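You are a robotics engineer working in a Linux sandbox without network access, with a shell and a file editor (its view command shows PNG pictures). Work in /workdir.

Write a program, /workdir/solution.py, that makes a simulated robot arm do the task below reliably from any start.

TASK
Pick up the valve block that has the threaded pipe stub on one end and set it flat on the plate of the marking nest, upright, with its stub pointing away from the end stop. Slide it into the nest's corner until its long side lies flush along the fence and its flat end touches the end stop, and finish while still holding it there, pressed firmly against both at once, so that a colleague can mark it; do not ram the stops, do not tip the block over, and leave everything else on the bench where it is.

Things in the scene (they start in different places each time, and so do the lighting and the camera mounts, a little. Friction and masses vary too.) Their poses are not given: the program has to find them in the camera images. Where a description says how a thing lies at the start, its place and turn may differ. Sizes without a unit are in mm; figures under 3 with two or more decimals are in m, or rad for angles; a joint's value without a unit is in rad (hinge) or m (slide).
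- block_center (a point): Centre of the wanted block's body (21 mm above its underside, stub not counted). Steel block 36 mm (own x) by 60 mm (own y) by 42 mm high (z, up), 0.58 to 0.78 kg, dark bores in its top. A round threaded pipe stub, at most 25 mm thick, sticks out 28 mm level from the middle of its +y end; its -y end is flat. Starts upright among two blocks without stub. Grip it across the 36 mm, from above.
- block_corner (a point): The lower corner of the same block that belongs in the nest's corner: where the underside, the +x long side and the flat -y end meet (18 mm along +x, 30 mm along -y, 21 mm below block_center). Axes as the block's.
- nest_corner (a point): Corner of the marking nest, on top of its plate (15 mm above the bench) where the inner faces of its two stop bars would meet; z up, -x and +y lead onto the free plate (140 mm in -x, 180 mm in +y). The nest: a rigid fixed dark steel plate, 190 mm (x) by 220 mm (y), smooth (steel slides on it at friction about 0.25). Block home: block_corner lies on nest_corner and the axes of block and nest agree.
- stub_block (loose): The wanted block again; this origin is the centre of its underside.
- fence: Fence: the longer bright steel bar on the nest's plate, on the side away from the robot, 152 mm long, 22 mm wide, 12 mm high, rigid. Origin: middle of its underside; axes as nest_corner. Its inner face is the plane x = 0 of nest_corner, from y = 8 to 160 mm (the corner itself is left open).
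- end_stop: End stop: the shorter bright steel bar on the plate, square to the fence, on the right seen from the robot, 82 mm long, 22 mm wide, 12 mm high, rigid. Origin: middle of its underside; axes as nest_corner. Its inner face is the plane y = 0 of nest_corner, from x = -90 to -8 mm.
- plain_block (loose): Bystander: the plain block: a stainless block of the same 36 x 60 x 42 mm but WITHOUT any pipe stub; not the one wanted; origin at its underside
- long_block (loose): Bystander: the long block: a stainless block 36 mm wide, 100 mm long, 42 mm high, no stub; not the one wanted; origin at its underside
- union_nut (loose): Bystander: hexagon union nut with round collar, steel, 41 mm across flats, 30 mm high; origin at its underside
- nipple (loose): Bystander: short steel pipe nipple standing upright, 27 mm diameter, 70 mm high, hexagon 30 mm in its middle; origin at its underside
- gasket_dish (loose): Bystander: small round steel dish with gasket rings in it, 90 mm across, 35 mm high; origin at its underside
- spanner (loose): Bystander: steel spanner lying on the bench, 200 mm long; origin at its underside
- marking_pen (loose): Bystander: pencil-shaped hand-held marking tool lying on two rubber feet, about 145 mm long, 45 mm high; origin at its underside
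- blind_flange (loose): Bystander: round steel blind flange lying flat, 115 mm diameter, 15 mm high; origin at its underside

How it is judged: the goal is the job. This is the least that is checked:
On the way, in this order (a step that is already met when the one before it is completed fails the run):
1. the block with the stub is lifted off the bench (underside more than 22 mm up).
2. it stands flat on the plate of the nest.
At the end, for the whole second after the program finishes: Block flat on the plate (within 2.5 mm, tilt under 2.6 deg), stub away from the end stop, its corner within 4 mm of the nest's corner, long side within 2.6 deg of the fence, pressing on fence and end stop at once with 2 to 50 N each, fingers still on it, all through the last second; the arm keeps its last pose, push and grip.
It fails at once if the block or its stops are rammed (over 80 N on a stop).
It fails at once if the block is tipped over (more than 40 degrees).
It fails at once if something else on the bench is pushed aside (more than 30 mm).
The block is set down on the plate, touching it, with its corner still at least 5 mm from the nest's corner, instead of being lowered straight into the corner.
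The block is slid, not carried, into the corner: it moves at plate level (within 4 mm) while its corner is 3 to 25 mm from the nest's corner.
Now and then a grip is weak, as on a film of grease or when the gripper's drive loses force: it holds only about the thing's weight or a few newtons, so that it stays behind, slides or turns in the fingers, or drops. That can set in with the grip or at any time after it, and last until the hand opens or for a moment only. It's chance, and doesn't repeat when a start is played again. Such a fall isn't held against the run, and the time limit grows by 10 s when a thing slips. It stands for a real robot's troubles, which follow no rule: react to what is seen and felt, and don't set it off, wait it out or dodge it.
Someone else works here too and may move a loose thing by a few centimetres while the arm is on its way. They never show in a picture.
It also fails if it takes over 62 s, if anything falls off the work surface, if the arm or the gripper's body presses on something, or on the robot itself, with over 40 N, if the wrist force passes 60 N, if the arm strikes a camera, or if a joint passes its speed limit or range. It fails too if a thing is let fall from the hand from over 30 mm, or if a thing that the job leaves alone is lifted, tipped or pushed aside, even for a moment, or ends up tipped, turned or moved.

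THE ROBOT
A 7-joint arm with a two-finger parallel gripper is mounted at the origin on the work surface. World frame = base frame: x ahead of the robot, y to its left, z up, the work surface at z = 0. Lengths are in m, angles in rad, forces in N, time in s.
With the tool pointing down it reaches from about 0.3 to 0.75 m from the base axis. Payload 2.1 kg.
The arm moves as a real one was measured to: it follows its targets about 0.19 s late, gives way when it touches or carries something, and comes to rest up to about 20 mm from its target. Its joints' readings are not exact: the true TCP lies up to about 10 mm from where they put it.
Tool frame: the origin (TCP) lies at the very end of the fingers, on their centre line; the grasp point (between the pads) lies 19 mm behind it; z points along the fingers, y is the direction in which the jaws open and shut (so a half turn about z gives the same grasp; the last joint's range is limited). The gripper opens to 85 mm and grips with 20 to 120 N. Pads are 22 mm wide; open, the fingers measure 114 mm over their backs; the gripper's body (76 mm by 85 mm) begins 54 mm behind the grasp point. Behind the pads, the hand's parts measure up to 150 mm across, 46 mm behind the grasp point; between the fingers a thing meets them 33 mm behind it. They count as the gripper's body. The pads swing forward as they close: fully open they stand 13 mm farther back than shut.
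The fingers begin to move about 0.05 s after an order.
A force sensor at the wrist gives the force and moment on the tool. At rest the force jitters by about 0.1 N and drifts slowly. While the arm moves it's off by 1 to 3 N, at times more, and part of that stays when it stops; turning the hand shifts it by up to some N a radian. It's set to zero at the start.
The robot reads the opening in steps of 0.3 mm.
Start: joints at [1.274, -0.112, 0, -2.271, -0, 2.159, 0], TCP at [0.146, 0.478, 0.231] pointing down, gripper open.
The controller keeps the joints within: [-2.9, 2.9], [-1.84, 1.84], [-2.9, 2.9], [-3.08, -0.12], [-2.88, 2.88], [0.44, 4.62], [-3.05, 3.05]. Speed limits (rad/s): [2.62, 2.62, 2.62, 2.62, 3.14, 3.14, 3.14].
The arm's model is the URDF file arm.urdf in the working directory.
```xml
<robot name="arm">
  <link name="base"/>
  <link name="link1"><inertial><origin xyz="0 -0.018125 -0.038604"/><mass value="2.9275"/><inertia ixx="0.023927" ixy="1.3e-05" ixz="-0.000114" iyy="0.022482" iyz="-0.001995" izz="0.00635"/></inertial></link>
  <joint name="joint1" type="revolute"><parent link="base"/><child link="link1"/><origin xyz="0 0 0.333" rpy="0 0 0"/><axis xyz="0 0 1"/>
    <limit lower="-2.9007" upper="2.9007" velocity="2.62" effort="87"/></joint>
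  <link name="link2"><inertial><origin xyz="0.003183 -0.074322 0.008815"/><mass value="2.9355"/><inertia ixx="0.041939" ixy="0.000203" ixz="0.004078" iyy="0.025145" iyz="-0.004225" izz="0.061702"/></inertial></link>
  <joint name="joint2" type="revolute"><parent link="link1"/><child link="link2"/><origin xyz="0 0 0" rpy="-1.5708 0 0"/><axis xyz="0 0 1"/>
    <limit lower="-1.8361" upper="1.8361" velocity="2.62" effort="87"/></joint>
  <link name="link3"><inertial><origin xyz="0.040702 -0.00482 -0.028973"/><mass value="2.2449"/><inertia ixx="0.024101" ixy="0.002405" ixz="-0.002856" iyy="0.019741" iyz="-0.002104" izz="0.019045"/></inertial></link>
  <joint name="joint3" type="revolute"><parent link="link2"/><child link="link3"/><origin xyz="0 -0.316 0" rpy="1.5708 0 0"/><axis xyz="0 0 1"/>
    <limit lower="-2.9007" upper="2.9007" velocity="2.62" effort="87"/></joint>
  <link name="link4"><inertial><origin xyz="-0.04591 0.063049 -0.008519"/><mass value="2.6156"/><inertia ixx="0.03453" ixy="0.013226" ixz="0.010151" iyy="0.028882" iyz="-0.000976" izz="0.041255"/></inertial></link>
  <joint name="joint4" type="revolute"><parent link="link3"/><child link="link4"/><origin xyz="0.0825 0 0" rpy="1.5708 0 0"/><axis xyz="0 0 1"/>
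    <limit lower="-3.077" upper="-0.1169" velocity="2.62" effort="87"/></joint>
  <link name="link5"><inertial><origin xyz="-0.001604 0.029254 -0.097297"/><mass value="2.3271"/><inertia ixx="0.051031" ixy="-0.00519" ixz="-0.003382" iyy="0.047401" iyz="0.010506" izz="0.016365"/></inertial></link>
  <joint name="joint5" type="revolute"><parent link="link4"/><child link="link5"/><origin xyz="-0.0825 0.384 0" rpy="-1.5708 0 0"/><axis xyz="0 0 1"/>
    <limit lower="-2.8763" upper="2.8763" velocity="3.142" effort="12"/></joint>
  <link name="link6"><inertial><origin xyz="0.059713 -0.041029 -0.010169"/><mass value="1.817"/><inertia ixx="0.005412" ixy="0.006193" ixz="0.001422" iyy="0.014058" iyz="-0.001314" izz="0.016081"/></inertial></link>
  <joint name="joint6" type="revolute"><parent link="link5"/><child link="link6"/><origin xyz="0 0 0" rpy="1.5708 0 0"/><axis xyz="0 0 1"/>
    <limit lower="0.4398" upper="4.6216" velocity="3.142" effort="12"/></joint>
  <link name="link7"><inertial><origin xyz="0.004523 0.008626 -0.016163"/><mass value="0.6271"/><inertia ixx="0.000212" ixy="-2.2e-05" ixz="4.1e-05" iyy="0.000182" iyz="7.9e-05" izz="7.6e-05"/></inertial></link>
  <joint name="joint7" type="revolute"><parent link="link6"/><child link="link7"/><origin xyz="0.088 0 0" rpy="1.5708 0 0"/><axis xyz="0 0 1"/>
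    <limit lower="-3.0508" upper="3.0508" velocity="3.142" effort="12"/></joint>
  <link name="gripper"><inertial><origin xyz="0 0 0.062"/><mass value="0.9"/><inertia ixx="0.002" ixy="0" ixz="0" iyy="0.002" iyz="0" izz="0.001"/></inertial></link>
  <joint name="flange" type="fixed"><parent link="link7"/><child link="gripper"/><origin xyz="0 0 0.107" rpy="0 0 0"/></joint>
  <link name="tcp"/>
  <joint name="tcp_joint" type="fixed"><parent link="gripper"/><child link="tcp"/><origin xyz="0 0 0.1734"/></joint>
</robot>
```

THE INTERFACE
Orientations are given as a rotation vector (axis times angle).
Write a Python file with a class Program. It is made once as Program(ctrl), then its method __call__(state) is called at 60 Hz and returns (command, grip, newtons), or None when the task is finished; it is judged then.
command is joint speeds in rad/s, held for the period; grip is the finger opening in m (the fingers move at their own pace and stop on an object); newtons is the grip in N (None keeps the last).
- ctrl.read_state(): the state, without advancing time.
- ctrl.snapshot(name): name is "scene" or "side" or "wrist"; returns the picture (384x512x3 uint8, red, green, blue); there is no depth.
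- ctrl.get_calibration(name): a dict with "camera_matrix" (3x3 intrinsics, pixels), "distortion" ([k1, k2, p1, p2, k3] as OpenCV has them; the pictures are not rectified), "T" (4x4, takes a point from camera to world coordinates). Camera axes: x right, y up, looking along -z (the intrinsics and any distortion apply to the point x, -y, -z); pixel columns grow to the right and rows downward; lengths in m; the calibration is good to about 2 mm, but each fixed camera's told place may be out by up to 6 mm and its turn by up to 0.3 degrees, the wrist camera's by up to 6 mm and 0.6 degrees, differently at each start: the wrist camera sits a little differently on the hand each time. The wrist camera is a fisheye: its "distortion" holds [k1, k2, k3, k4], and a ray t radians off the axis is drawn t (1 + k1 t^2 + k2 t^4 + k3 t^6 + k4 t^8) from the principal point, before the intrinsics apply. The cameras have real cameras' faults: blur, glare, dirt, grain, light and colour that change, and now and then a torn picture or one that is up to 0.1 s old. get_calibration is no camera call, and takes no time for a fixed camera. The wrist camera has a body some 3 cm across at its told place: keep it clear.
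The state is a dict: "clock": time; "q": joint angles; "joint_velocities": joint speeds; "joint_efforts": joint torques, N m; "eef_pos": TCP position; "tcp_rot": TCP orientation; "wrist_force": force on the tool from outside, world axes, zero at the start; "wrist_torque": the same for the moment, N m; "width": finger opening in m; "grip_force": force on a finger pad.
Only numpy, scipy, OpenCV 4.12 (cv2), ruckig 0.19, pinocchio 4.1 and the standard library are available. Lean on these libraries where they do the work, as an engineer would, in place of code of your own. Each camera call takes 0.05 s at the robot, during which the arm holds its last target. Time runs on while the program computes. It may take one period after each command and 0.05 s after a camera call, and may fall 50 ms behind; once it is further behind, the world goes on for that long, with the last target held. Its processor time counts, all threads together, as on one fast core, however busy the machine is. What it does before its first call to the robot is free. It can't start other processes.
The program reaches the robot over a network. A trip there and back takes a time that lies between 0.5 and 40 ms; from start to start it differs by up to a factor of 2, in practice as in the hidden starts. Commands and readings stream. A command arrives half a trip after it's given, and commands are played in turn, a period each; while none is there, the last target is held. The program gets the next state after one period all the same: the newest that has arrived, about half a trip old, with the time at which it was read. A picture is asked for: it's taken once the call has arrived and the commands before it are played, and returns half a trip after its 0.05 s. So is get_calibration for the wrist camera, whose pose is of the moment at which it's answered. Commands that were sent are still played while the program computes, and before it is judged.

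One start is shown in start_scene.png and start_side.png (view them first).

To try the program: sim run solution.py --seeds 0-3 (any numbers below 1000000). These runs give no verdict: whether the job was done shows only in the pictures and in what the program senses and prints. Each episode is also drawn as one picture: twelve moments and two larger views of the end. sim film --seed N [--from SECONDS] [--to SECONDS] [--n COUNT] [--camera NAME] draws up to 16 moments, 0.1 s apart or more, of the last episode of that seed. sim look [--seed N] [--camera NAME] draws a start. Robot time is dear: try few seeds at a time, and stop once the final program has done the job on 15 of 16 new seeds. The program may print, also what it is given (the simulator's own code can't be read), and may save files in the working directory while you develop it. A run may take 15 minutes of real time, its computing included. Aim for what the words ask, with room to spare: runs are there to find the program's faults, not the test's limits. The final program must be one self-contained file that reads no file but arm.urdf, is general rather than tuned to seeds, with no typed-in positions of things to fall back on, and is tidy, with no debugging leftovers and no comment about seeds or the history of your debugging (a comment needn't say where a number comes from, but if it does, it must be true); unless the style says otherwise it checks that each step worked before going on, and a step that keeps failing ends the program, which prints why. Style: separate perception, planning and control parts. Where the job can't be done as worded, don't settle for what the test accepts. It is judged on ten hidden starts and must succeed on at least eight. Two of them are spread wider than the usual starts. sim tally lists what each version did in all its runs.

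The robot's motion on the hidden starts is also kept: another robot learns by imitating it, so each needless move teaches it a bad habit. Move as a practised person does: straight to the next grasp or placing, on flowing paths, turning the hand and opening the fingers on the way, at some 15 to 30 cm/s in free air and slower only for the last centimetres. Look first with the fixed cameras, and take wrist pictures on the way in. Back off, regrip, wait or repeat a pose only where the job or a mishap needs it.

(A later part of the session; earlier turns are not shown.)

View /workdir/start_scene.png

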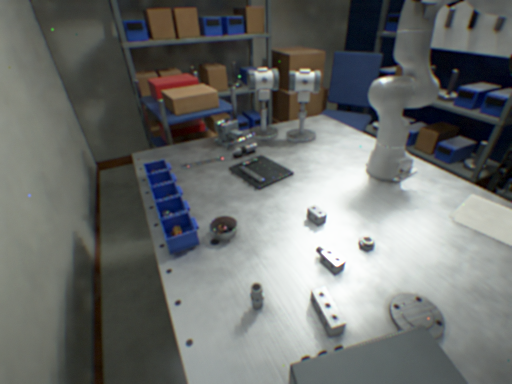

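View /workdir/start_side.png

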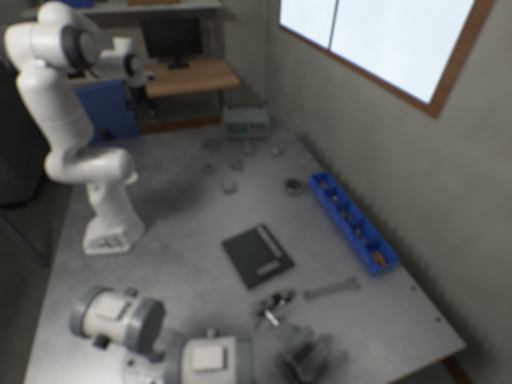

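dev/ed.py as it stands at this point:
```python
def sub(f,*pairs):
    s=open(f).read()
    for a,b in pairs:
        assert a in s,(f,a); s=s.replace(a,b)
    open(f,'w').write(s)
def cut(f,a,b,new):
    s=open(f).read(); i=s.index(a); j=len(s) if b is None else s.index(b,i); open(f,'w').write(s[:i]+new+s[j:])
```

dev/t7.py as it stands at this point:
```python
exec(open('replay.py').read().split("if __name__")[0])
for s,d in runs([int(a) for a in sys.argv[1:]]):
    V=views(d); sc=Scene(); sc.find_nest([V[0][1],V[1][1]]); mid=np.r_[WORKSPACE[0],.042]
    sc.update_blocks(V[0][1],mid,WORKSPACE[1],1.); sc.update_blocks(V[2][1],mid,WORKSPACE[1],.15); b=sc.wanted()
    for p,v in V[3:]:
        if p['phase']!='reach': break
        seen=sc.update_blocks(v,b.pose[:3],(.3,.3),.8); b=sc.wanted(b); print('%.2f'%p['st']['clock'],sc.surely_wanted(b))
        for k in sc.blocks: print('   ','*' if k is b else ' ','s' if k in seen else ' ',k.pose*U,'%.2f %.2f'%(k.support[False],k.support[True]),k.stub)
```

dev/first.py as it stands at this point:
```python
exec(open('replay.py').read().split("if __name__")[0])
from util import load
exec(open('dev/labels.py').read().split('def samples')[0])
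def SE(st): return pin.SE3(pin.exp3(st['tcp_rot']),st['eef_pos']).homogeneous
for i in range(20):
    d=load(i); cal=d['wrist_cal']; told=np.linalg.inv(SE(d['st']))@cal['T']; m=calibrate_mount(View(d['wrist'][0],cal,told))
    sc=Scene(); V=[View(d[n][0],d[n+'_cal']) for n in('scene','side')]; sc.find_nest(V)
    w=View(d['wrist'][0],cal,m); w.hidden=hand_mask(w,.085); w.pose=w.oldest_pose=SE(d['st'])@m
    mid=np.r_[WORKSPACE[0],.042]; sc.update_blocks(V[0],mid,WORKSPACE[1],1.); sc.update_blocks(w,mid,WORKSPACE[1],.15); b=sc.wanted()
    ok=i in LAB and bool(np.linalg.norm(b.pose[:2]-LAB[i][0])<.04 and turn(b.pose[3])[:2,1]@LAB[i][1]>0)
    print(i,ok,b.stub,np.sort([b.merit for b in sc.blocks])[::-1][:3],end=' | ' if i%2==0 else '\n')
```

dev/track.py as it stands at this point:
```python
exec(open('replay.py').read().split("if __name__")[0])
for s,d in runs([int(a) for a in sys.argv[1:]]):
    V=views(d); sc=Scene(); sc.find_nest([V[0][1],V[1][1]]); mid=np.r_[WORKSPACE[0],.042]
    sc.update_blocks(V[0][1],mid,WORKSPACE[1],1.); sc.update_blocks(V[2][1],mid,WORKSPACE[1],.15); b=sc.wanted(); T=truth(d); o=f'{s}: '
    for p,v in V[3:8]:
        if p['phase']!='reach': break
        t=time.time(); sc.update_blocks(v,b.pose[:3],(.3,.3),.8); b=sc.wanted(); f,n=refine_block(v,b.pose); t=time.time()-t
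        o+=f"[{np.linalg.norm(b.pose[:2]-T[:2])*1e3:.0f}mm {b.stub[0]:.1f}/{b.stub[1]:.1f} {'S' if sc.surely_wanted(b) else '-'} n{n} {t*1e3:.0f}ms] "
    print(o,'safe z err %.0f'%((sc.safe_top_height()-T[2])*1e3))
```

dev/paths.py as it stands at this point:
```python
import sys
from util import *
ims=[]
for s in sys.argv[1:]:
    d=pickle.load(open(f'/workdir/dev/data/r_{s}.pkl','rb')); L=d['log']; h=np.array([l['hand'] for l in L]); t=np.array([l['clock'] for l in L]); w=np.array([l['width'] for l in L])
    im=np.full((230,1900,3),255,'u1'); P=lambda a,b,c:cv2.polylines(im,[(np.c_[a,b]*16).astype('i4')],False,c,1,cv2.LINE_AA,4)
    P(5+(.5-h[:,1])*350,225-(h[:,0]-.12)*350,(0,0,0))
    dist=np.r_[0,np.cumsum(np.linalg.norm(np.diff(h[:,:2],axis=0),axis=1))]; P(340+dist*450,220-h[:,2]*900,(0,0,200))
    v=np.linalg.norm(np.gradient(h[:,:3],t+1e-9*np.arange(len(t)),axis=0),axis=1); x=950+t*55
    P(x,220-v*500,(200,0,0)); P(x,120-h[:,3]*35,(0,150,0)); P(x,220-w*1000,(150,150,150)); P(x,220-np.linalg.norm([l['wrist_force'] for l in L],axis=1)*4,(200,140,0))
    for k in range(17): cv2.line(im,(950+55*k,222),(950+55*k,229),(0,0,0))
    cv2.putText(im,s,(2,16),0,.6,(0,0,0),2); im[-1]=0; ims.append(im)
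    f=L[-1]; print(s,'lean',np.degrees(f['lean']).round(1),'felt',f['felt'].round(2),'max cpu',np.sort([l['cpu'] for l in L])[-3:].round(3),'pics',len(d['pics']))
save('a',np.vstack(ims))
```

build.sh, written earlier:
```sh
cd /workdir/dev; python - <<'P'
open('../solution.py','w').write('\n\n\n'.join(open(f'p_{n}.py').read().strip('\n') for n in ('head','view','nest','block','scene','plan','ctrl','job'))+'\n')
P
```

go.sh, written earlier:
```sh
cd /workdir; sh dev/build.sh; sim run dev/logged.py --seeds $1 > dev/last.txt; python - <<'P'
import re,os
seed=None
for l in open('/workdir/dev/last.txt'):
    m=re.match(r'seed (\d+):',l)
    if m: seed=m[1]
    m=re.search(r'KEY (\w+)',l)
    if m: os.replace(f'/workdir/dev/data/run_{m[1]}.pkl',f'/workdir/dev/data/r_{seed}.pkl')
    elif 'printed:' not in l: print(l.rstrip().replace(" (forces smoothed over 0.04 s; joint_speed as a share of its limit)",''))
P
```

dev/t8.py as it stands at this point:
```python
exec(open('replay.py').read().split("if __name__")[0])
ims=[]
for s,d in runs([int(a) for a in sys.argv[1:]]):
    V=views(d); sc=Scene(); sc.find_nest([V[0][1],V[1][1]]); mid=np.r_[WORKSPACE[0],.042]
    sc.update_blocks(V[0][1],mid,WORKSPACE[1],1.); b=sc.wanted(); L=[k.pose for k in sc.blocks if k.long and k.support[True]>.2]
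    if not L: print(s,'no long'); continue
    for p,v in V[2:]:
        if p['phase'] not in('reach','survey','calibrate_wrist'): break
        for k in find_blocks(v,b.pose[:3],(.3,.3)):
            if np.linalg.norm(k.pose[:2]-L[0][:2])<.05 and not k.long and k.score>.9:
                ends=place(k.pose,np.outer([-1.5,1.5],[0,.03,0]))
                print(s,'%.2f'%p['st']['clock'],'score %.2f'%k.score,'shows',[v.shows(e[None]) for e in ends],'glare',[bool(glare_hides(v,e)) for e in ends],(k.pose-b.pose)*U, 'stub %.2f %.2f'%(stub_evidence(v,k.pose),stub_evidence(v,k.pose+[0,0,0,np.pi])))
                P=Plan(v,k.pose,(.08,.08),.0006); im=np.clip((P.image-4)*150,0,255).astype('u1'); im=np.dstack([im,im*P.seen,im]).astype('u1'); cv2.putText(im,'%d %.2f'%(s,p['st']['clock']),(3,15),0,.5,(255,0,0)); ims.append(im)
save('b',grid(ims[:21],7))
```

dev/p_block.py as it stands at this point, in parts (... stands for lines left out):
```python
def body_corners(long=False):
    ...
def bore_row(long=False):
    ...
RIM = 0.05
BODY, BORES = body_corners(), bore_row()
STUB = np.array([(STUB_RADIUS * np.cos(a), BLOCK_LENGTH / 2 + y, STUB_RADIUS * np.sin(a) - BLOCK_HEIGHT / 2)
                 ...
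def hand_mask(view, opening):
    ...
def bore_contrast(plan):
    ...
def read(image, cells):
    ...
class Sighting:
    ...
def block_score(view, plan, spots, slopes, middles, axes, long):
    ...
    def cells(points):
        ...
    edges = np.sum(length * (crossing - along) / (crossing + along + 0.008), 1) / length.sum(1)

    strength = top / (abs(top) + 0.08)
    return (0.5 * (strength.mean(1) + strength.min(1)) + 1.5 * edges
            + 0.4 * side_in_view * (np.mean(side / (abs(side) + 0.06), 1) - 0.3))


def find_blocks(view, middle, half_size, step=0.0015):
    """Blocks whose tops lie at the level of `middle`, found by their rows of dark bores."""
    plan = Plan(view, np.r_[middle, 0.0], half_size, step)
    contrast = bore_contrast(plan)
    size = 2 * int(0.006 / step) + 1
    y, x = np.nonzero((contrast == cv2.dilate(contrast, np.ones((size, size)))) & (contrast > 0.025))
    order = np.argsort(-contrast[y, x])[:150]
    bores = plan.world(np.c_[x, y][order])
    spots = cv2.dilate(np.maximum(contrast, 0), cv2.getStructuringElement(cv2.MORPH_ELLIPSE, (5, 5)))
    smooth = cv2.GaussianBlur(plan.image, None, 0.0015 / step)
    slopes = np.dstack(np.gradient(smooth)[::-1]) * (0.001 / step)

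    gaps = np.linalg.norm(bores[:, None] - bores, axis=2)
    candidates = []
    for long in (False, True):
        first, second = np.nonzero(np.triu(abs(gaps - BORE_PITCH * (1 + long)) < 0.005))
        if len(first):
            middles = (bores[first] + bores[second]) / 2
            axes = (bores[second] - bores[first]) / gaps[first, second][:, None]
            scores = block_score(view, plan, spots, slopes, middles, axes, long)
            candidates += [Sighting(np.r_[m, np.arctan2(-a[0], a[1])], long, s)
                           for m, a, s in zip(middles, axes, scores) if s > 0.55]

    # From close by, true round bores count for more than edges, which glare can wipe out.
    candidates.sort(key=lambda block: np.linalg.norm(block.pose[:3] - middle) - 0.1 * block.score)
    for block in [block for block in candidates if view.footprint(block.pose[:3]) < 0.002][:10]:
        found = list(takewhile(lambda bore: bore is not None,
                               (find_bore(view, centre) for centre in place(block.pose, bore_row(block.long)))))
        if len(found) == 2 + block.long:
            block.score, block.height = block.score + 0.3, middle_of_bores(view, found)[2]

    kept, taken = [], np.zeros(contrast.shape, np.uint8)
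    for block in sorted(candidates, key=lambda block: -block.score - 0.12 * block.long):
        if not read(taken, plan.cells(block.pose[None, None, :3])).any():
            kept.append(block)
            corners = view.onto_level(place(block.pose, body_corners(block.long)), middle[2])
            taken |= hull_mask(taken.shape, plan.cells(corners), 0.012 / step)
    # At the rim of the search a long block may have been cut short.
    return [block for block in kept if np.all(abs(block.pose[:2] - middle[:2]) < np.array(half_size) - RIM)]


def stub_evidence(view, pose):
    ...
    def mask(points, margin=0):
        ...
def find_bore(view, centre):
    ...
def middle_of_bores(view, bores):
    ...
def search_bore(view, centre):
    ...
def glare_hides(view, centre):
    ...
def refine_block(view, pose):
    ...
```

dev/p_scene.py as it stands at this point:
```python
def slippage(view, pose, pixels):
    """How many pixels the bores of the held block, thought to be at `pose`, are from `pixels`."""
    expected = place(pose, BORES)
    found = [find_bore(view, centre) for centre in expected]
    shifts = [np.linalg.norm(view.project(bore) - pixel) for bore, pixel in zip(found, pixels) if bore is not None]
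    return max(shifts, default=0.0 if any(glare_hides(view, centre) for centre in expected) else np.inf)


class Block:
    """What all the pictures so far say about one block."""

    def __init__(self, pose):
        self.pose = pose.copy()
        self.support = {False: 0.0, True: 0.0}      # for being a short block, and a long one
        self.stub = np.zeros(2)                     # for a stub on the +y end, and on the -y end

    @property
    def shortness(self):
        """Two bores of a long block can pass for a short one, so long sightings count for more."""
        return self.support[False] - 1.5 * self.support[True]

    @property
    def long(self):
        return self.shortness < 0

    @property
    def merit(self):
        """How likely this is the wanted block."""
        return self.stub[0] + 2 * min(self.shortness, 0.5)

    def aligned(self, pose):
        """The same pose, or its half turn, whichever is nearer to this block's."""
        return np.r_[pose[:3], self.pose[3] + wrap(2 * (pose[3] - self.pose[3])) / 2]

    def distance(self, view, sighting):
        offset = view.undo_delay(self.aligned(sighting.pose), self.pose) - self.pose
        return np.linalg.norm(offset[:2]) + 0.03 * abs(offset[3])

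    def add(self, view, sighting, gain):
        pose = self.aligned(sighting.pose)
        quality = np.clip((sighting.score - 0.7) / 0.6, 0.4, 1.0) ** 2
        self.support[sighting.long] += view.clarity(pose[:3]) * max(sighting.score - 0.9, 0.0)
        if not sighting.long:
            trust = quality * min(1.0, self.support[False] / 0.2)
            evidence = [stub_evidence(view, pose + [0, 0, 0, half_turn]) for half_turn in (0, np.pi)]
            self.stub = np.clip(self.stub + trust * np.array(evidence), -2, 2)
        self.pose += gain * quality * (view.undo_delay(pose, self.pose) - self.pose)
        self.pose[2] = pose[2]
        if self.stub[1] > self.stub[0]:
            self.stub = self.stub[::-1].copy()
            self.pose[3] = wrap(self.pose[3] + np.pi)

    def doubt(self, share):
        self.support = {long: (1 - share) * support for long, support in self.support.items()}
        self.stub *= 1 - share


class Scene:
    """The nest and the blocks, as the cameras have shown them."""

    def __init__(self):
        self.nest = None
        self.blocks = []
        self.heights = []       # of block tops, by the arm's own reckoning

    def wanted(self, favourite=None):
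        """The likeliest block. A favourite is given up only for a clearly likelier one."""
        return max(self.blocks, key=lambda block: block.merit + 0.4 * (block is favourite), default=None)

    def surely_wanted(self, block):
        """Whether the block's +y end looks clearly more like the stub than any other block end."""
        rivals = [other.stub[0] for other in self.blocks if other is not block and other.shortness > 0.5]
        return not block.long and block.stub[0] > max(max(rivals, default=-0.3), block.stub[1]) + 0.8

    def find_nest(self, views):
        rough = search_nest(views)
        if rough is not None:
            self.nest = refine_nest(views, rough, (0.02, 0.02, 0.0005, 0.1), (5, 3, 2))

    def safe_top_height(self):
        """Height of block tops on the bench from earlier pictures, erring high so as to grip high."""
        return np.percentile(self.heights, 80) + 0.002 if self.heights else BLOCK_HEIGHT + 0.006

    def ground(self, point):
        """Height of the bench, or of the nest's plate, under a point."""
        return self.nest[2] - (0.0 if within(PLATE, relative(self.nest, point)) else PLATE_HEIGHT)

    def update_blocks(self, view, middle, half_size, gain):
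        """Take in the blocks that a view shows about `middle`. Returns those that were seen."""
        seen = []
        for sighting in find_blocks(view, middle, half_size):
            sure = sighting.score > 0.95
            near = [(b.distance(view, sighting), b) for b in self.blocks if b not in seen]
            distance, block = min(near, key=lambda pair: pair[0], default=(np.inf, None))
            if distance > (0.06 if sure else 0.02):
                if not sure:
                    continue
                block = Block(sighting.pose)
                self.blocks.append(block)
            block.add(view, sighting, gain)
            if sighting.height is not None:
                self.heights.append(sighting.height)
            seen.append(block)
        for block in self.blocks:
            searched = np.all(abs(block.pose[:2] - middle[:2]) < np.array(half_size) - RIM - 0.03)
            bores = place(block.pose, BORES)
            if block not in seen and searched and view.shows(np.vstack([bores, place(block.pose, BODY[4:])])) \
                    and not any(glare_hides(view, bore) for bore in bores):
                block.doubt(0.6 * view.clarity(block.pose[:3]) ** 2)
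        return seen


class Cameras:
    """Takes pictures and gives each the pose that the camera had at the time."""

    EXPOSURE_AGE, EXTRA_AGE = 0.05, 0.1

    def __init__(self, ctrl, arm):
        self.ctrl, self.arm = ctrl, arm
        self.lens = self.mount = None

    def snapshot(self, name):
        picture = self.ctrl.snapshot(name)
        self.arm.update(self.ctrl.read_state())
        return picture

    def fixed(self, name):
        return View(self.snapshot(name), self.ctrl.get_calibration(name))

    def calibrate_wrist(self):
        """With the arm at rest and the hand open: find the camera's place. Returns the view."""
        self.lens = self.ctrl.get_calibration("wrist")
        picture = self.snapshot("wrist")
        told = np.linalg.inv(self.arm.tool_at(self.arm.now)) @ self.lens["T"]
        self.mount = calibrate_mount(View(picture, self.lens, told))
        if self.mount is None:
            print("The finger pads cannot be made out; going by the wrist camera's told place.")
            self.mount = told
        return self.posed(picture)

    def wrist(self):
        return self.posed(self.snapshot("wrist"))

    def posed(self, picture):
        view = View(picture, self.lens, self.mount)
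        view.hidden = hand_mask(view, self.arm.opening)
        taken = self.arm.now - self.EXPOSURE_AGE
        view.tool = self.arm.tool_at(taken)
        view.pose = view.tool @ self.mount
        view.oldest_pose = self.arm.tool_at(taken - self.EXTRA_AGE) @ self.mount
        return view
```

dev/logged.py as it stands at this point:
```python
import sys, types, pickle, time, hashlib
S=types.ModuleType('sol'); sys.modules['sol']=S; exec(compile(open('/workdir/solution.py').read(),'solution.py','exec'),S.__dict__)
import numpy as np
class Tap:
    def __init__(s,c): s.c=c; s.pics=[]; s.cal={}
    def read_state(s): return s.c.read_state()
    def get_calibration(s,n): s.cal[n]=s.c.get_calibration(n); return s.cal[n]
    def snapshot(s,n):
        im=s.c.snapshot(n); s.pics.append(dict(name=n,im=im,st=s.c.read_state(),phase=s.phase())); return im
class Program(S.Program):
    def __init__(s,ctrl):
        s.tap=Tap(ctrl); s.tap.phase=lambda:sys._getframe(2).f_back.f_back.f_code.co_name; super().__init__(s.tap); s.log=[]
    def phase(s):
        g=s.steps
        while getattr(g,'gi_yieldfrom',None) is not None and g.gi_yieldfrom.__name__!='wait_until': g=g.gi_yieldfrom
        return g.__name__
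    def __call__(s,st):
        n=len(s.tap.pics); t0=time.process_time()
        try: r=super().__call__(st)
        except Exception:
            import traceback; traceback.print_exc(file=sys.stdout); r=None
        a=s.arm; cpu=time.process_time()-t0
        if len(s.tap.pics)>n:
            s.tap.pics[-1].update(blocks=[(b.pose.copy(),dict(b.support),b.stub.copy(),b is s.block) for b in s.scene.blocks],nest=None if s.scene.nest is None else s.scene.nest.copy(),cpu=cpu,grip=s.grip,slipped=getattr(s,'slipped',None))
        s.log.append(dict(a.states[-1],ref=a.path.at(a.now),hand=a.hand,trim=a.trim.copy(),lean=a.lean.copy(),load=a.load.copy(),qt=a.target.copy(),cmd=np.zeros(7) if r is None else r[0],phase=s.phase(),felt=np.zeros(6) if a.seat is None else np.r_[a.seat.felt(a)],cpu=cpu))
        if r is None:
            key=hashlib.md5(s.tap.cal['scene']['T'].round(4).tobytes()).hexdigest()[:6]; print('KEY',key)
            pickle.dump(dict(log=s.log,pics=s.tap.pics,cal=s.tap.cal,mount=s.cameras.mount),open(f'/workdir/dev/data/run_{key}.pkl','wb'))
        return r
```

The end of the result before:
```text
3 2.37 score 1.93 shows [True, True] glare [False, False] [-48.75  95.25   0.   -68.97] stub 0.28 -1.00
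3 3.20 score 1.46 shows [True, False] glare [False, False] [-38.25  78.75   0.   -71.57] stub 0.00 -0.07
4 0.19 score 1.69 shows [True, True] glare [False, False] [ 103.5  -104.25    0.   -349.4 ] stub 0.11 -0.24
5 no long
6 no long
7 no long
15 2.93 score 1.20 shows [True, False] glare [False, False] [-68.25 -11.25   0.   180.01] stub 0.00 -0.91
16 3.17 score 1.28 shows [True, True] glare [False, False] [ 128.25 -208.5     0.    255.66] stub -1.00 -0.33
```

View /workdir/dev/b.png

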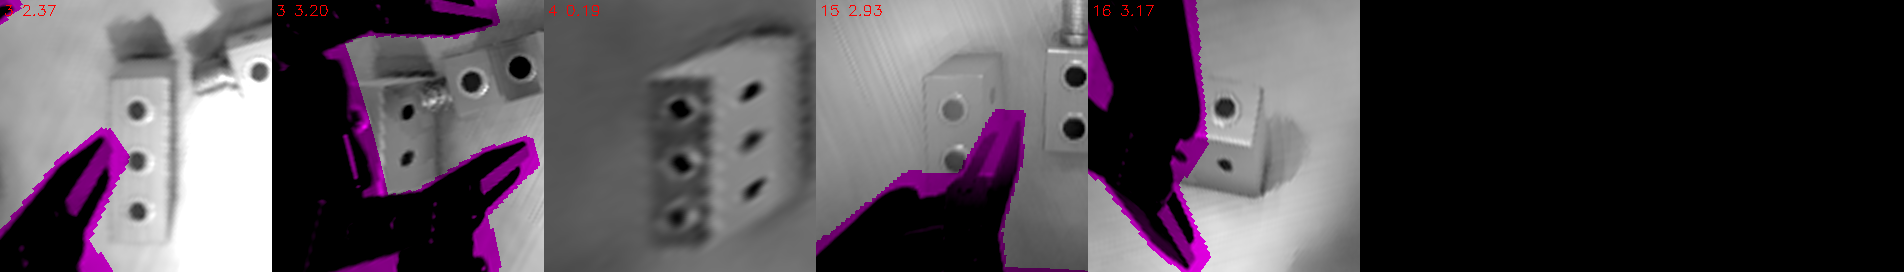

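```bash
cd /workdir/dev && export OMP_NUM_THREADS=1; sed -i 's/b=sc.wanted(); L=/sc.update_blocks(V[2][1],mid,WORKSPACE[1],.15); b=sc.wanted(); L=/' t8.py; python t8.py 5 6 7 9 10
```

View /workdir/dev/b.png

```text
5 3.05 score 2.00 shows [True, True] glare [False, False] [-115.5  -104.25    0.   -132.78] stub -0.98 0.53
```

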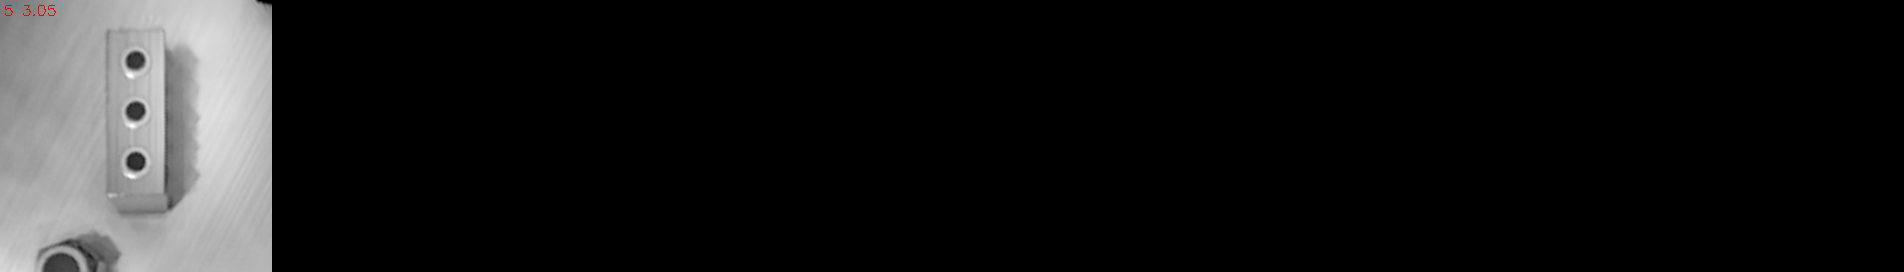

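```bash
cd /workdir/dev && export OMP_NUM_THREADS=1; python - <<'E'
from ed import *
cut('p_block.py',"""        found = list(takewhile""","""    kept, taken""",'''        verify_bores(view, block)

''')
sub('p_block.py',('''def find_blocks(view, middle''','''def verify_bores(view, block):
    """Credit a sighting whose bores are true round ones. A third in the row makes it the long block."""
    bores = (find_bore(view, centre) for centre in place(block.pose, bore_row(block.long)))
    found = list(takewhile(lambda bore: bore is not None, bores))
    if len(found) < 2 + block.long:
        return
    for first, second in () if block.long else (found, found[::-1]):
        third = find_bore(view, 2 * second - first)
        if third is not None:
            found, block.long, block.pose[:3] = [first, second, third], True, second
    block.score, block.height = block.score + 0.3, middle_of_bores(view, found)[2]


def may_be_long(view, pose):
    """Whether the hand or glare hides a place where a seemingly short block could have a third bore."""
    places = place(pose, 3 * BORES)
    return not view.shows(places) or any(glare_hides(view, centre) for centre in places)


def find_blocks(view, middle'''))
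sub('p_scene.py',("""            block.add(view, sighting, gain)
""","""            if sighting.long or block.shortness > -0.3 or not may_be_long(view, sighting.pose):
                block.add(view, sighting, gain)
"""))
E
cd ..; sh dev/build.sh; cd dev; python t7.py 7 | tail -12; python t8.py; python first.py | grep -c True;  python track.py
```

```text
        [477.9  174.92  42.   172.62] 0.80 0.61 [ 0.13 -0.97]
      s [ 556.17  526.05   42.   -102.81] 0.10 0.00 [ 0.   -0.08]
4.74 True
    * s [526.5  415.55  42.    90.18] 3.56 0.00 [ 1.47 -2.  ]
      s [670.01 176.17  42.   145.59] 0.79 0.00 [-0.74 -0.78]
        [477.9  174.92  42.   172.62] 0.80 0.61 [ 0.13 -0.97]
        [ 556.17  526.05   42.   -102.81] 0.10 0.00 [ 0.   -0.08]
5.33 True
    * s [527.54 413.38  42.    92.25] 4.06 0.00 [ 1.85 -2.  ]
      s [667.57 178.92  42.   -34.05] 0.97 0.00 [-0.78 -1.02]
        [477.9  174.92  42.   172.62] 0.80 0.61 [ 0.13 -0.97]
        [ 556.17  526.05   42.   -102.81] 0.10 0.00 [ 0.   -0.08]
3 3.20 score 1.47 shows [True, False] glare [False, False] [-44.25  78.     0.   -70.48] stub 0.00 -0.05
4 0.19 score 1.66 shows [True, True] glare [False, False] [153.75  15.75   0.   -36.04] stub 0.11 -0.24
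15 2.93 score 1.23 shows [True, False] glare [False, False] [-74.25 -12.     0.   178.31] stub 0.00 -0.89
16 3.17 score 1.28 shows [True, True] glare [False, False] [122.25  60.75   0.   233.78] stub -1.00 -0.30
10
0: [4mm 0.8/-0.6 S n0 40ms] [7mm 1.8/-1.2 S n0 36ms] [1mm 2.0/-1.8 S n2 39ms]  safe z err 4
1: [4mm 0.4/-1.0 - n0 15ms] [8mm 0.7/-1.8 S n2 33ms] [5mm 1.4/-2.0 S n2 53ms] [5mm 2.0/-2.0 S n2 54ms]  safe z err 2
2: [20mm 0.8/-0.7 S n2 24ms] [20mm 0.8/-0.7 S n0 33ms] [3mm 1.8/-1.1 S n2 39ms] [4mm 2.0/-1.5 S n2 41ms]  safe z err 1
3: [25mm 1.3/-0.9 S n0 35ms] [20mm 2.0/-1.6 S n2 47ms] [4mm 2.0/-2.0 S n2 52ms]  safe z err 2
4: [15mm 0.0/-1.1 - n0 18ms] [11mm 0.0/-1.9 - n2 16ms] [7mm 0.8/-2.0 S n2 31ms]  safe z err 1
5: [12mm 0.7/-0.8 S n2 21ms] [12mm 0.7/-0.8 S n0 35ms] [5mm 1.7/-1.7 S n2 40ms] [4mm 2.0/-2.0 S n2 37ms]  safe z err 2
6: [7mm 0.5/-1.2 S n2 26ms] [7mm 1.4/-2.0 S n0 40ms] [2mm 1.7/-2.0 S n2 42ms]  safe z err 2
7: [10mm 0.4/-0.7 - n0 15ms] [18mm 0.1/-0.8 - n0 19ms] [8mm 0.3/-1.4 - n0 45ms] [6mm 0.9/-2.0 S n2 37ms] [7mm 1.6/-2.0 S n2 37ms]  safe z err 0
8: [13mm 1.2/-0.6 S n2 24ms] [13mm 1.2/-0.6 S n0 42ms] [8mm 2.0/-1.1 S n2 43ms] [6mm 2.0/-1.9 S n2 42ms]  safe z err 0
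9: [18mm 0.7/-0.9 S n2 24ms] [12mm 1.7/-1.8 S n2 43ms] [4mm 2.0/-2.0 S n2 36ms] [4mm 2.0/-2.0 S n1 41ms] [4mm 2.0/-2.0 S n1 50ms]  safe z err 0
10: [6mm 0.5/-0.9 S n2 31ms] [7mm 1.4/-1.6 S n2 53ms] [7mm 1.4/-1.6 S n0 44ms] [6mm 2.0/-1.9 S n2 58ms] [5mm 2.0/-2.0 S n2 63ms]  safe z err 3
11: [13mm 1.0/-0.4 S n2 32ms] [10mm 1.7/-0.4 S n0 31ms] [7mm 2.0/-0.7 S n2 52ms]  safe z err 4
12: [4mm 0.7/-0.8 S n0 29ms] [4mm 1.7/-1.7 S n2 51ms] [0mm 2.0/-2.0 S n2 50ms]  safe z err 7
13: [37mm 1.2/-0.8 S n2 28ms] [13mm 1.9/-1.8 S n0 43ms] [3mm 2.0/-2.0 S n2 51ms] [2mm 2.0/-2.0 S n2 47ms]  safe z err 2
14: [15mm 0.6/-0.8 S n2 33ms] [9mm 1.2/-1.4 S n2 55ms] [7mm 2.0/-1.4 S n2 61ms] [3mm 2.0/-2.0 S n2 58ms] [3mm 2.0/-2.0 S n2 57ms]  safe z err 2
15: [5mm 1.1/-1.2 S n2 33ms] [5mm 2.0/-1.9 S n2 61ms] [3mm 2.0/-2.0 S n2 44ms]  safe z err 6
16: [11mm 0.0/-1.0 S n2 25ms] [11mm 0.0/-1.0 S n0 23ms] [7mm 0.4/-2.0 S n0 23ms] [4mm 1.1/-2.0 S n2 46ms]  safe z err -1
17: [12mm 1.2/-1.4 S n0 34ms] [8mm 2.0/-1.8 S n2 39ms] [5mm 2.0/-1.7 S n0 49ms] [4mm 2.0/-2.0 S n2 57ms] [4mm 2.0/-2.0 S n2 50ms]  safe z err 1
18: [18mm 1.3/-0.7 S n2 23ms] [8mm 2.0/-0.7 S n0 30ms] [6mm 2.0/-1.1 S n2 47ms]  safe z err 3
19: [11mm 0.6/-1.3 S n2 32ms] [8mm 1.3/-1.9 S n2 28ms] [4mm 2.0/-2.0 S n2 57ms]  safe z err 2
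```

```bash
cd /workdir/dev && export OMP_NUM_THREADS=1; python first.py | grep -o True | wc -l
sed -i "s/slipped=getattr(s,'slipped',None)/slipped=None/" logged.py
cat > fault.py <<'E'
exec(open('/workdir/dev/logged.py').read())
MODE=open('/workdir/dev/fault.txt').read().split()
Base=Program
class Program(Base):
    t0=None; over=False
    def __call__(s,st):
        r=super().__call__(st)
        if r is None or s.over: return r
        phase,delay,width,length=MODE[0],*map(float,MODE[1:])
        if s.t0 is None and s.phase()==phase: s.t0=st['clock']+delay
        if s.t0 is not None and st['clock']>=s.t0:
            if st['clock']>s.t0+length or r[1]>.04: s.over=True; return r
            return r[0],width,20.
        return r
E
sed 's/logged.py/fault.py/' go.sh > gof.sh
echo "carry 0.9 0.040 0.25" > fault.txt; sh gof.sh 20; echo "close_hand 0 0.037 9" > fault.txt; sh gof.sh 21;  echo "slide_home 0.5 0.0362 9" > fault.txt; sh gof.sh 22
```

```text
19
seed 20: ran (15.42 s, 0.29 s of it while the program computed)
  peaks: {'wrist_N': 26.48, 'joint_speed': 0.25}; upsets: ['stub_block was moved 26 mm at 1.3 s']
    At 5.5 s the block slipped out of the fingers.
    Seated at 14.0 s, pushing 17 N toward the fence and 18 N toward the end stop; seen 6.2 mm and 0.0 deg from home.
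seed 20 drawn, picture: /workdir/pics/film_50_20.png
1 run
seed 21: ran (14.28 s, 0.26 s of it while the program computed)
  peaks: {'wrist_N': 23.33, 'joint_speed': 0.46}
    At 4.1 s the block stayed behind.
    Seated at 13.0 s, pushing 16 N toward the fence and 16 N toward the end stop; seen 1.4 mm and 0.6 deg from home.
seed 21 drawn, picture: /workdir/pics/film_51_21.png
1 run
seed 22: ran (13.29 s, 0.18 s of it while the program computed)
  peaks: {'wrist_N': 21.92, 'joint_speed': 0.29}
    At 8.5 s the fingers slid on the block.
    Seated at 11.9 s, pushing 14 N toward the fence and 15 N toward the end stop; seen 1.5 mm and 0.2 deg from home.
seed 22 drawn, picture: /workdir/pics/film_52_22.png
1 run
```

View /workdir/pics/film_50_20.png

```bash
cd /workdir/dev && export OMP_NUM_THREADS=1; python pl.py 20 | grep -E '^[0-9\[]|\*'; python pl.py 22 6 13 | grep -E '^[0-9\[]|\*'; cp a.png c.png; python paths.py 20 21 22; python audit.py 20 21 22
```

View /workdir/dev/a.png

View /workdir/dev/c.png

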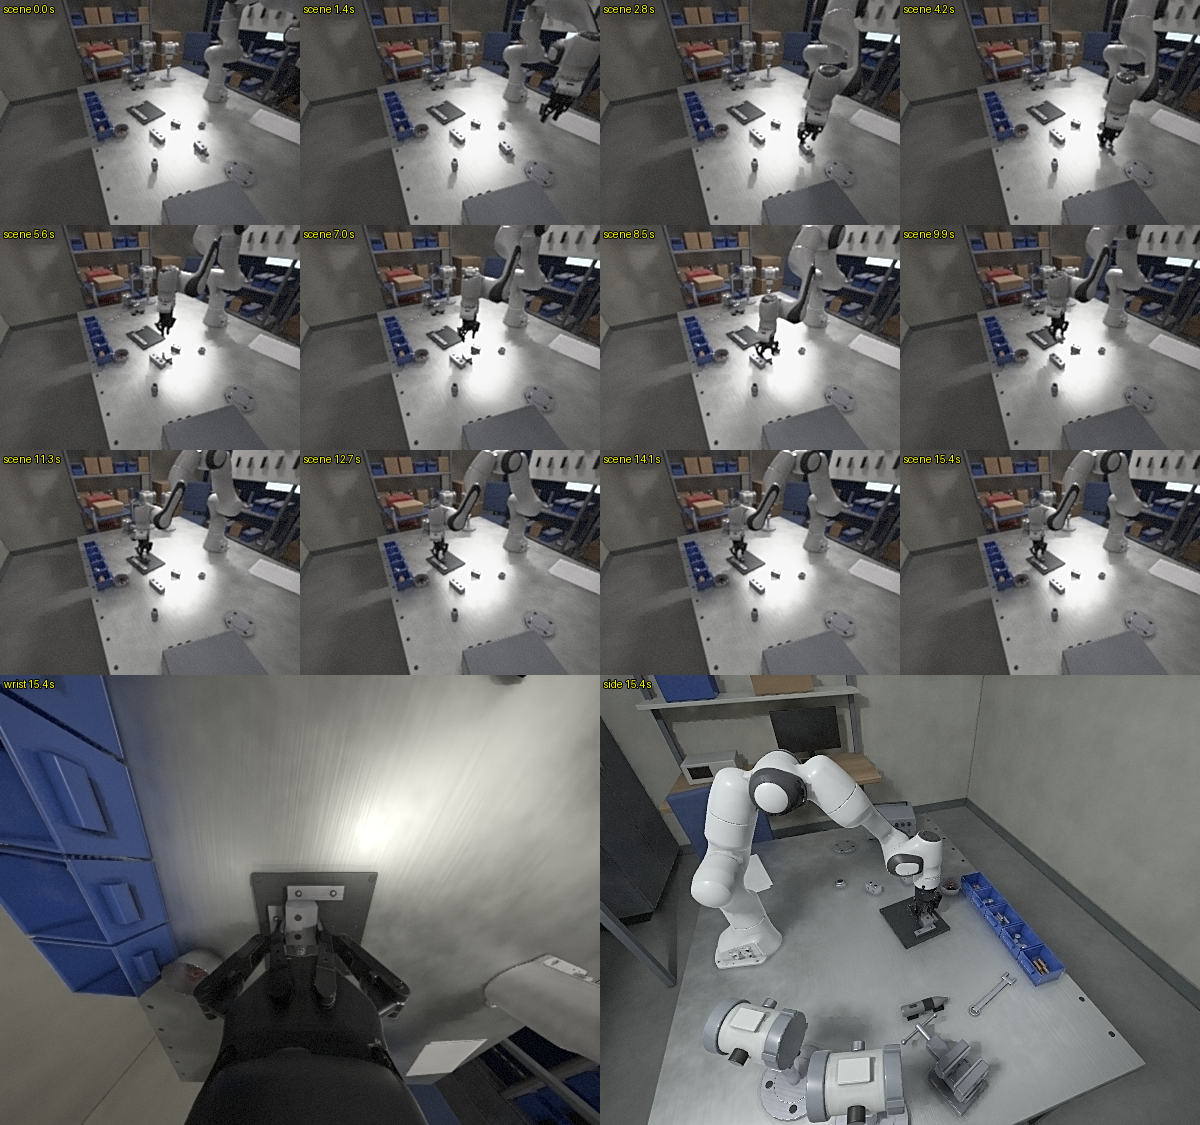

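```text
[('survey', 0.21), ('fly', 0.42), ('descend', 2.77), ('close_hand', 3.42), ('lift', 3.79), ('carry', 4.17), ('let_go', 5.49), ('fly', 6.08), ('descend', 7.56), ('close_hand', 8.43), ('lift', 8.74), ('carry', 9.12), ('set_down', 10.82), ('slide_home', 11.53), ('job', 14.03)]
0.21 survey cpu 0.350 nest [ 619.4 -137.6   15.     9.8] grip None slip None
      * [466.3 351.5  42.   -5.9] 0.88 0.00 stub 0.13 -0.74
1.21 reach cpu 0.043 nest [ 619.4 -137.6   15.     9.8] grip None slip None
      * [474.3 361.3  42.   -6.2] 1.68 0.00 stub 0.31 -1.27
1.81 reach cpu 0.039 nest [ 619.4 -137.6   15.     9.8] grip None slip None
      * [460.1 370.8  42.   -5.7] 2.81 0.00 stub 0.76 -2.00
2.12 reach cpu 0.053 nest [ 619.4 -137.6   15.     9.8] grip None slip None
      * [452.7 371.8  42.   -3.6] 4.01 0.00 stub 1.56 -2.00
2.77 reach cpu 0.043 nest [ 619.4 -137.6   15.     9.8] grip None slip None
      * [448.5 368.6  49.7  -3.8] 5.13 0.00 stub 2.00 -2.00
3.04 descend cpu 0.013 nest [ 619.4 -137.6   15.     9.8] grip None slip None
      * [447.7 369.   49.7  -3.5] 5.13 0.00 stub 2.00 -2.00
3.79 close_hand cpu 0.015 nest [ 619.4 -137.6   22.5    9.8] grip [  1.3   1.2 -23.4  90. ] slip None
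      * [448.  370.3  49.5  -3.4] 5.13 0.00 stub 2.00 -2.00
6.08 reach cpu 0.066 nest [ 619.4 -137.6   22.5    9.8] grip None slip None
      * [512.8 139.8  49.5   3.1] 2.05 0.00 stub 0.80 -0.80
6.56 reach cpu 0.033 nest [ 619.4 -137.6   22.5    9.8] grip None slip None
      * [541.2 152.4  49.5  -3.1] 2.51 0.00 stub 0.80 -1.62
6.88 reach cpu 0.049 nest [ 619.4 -137.6   22.5    9.8] grip None slip None
      * [548.9 161.9  49.5  -4.3] 2.87 0.00 stub 1.10 -2.00
7.56 reach cpu 0.068 nest [ 619.4 -137.6   22.5    9.8] grip None slip None
      * [557.8 179.7  37.9  -6.5] 3.67 0.00 stub 1.75 -2.00
8.04 descend cpu 0.008 nest [ 619.4 -137.6   22.5    9.8] grip None slip None
      * [556.9 180.7  38.4  -6.1] 3.67 0.00 stub 1.75 -2.00
8.74 close_hand cpu 0.016 nest [ 619.4 -137.6   15.8    9.8] grip [ -4.2   4.9 -26.5  90. ] slip None
      * [560.6 178.2  42.8  -7.5] 3.67 0.00 stub 1.75 -2.00
10.82 carry cpu 0.037 nest [ 630.  -136.    17.2   11.2] grip [ -4.2   4.9 -26.5  90. ] slip None
      * [568.9 -87.   91.1  10.1] 3.67 0.00 stub 1.75 -2.00
14.03 inspect cpu 0.035 nest [ 629.2 -136.1   18.1   11.5] grip [ -4.2   4.9 -26.5  90. ] slip None
      * [ 599.7 -112.3   58.3   11.5] 3.67 0.00 stub 1.75 -2.00
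[('carry', 6.0), ('set_down', 7.1), ('slide_home', 7.77), ('let_go', 8.47), ('descend', 8.97), ('close_hand', 9.39), ('slide_home', 9.76), ('job', 11.93)]
0.19 survey cpu 0.279 nest [ 542.2 -224.7   14.6    2.2] grip None slip None
      * [579.7 232.6  42.  -39.4] 0.62 0.00 stub 0.60 -0.48
1.68 reach cpu 0.026 nest [ 542.2 -224.7   14.6    2.2] grip None slip None
      * [591.1 240.7  42.  -38.7] 1.21 0.00 stub 1.06 -0.94
2.27 reach cpu 0.082 nest [ 542.2 -224.7   14.6    2.2] grip None slip None
      * [589.5 237.6  42.  -38.8] 1.82 0.00 stub 1.70 -1.09
2.46 reach cpu 0.062 nest [ 542.2 -224.7   14.6    2.2] grip None slip None
      * [588.7 234.7  42.  -36.2] 2.67 0.00 stub 1.70 -1.23
2.64 reach cpu 0.065 nest [ 542.2 -224.7   14.6    2.2] grip None slip None
      * [587.9 232.4  42.  -37. ] 3.45 0.00 stub 2.00 -1.67
3.38 reach cpu 0.083 nest [ 542.2 -224.7   14.6    2.2] grip None slip None
      * [587.  228.4  47.3 -37.7] 4.41 0.00 stub 2.00 -2.00
4.52 close_hand cpu 0.015 nest [ 542.2 -224.7   21.5    2.2] grip [  0.    2.1 -24.1  90. ] slip None
      * [588.4 229.   48.5 -37.3] 4.41 0.00 stub 2.00 -2.00
7.10 carry cpu 0.034 nest [ 553.5 -230.1   20.6    4. ] grip [  0.    2.1 -24.1  90. ] slip None
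      * [ 499.2 -169.6   97.2    2.4] 4.41 0.00 stub 2.00 -2.00
8.97 reach cpu 0.073 nest [ 553.5 -230.1   20.6    4. ] grip None slip None
      * [ 527.6 -181.3   60.1    4. ] 5.39 0.00 stub 2.00 -2.00
9.76 close_hand cpu 0.008 nest [ 553.5 -230.1   20.6    4. ] grip [  0.1   0.6 -26.5  90. ] slip None
      * [ 528.9 -180.6   60.1    3.9] 5.39 0.00 stub 2.00 -2.00
11.93 inspect cpu 0.036 nest [ 552.8 -229.6   19.9    4. ] grip [  0.1   0.6 -26.5  90. ] slip None
      * [ 532.3 -199.5   60.5    3.8] 5.39 0.00 stub 2.00 -2.00
20 lean [-1.1 -0.8  0.3] felt [ 16.79 -16.96 -15.36  -0.09  -0.02   0.18] max cpu [0.066 0.068 0.35 ] pics 17
21 lean [-1.9 -1.   0.1] felt [ 15.61 -15.92 -13.9   -0.24  -0.13  -0.06] max cpu [0.056 0.091 0.361] pics 12
22 lean [-1.1 -0.1  0. ] felt [ 1.397e+01 -1.554e+01 -1.369e+01 -2.100e-01 -1.000e-02 -1.900e-01] max cpu [0.082 0.083 0.279] pics 13
20 B plate tilt in robot frame [-0.9 -1.3] hand tilt vs plate [-1.8 -0.4] corner [-5.9  1.3 -7.2] yaw [-0.7] n 57 felt [ 16.8 -17.  -15.4] [-0.09, -0.02, 0.18]
21 A plate tilt in robot frame [-0.7 -0.8] hand tilt vs plate [-0.1 -0.9] corner [-1.1  0.9  3.9] yaw [-0.1] n 71 felt [ 15.6 -15.9 -13.9] [-0.24, -0.13, -0.06]
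22 B plate tilt in robot frame [-0.1 -0.9] hand tilt vs plate [-0.6 -0.7] corner [-0.3  1.6 -1.1] yaw [0.3] n 54 felt [ 14.  -15.5 -13.7] [-0.21, -0.01, -0.19]
```

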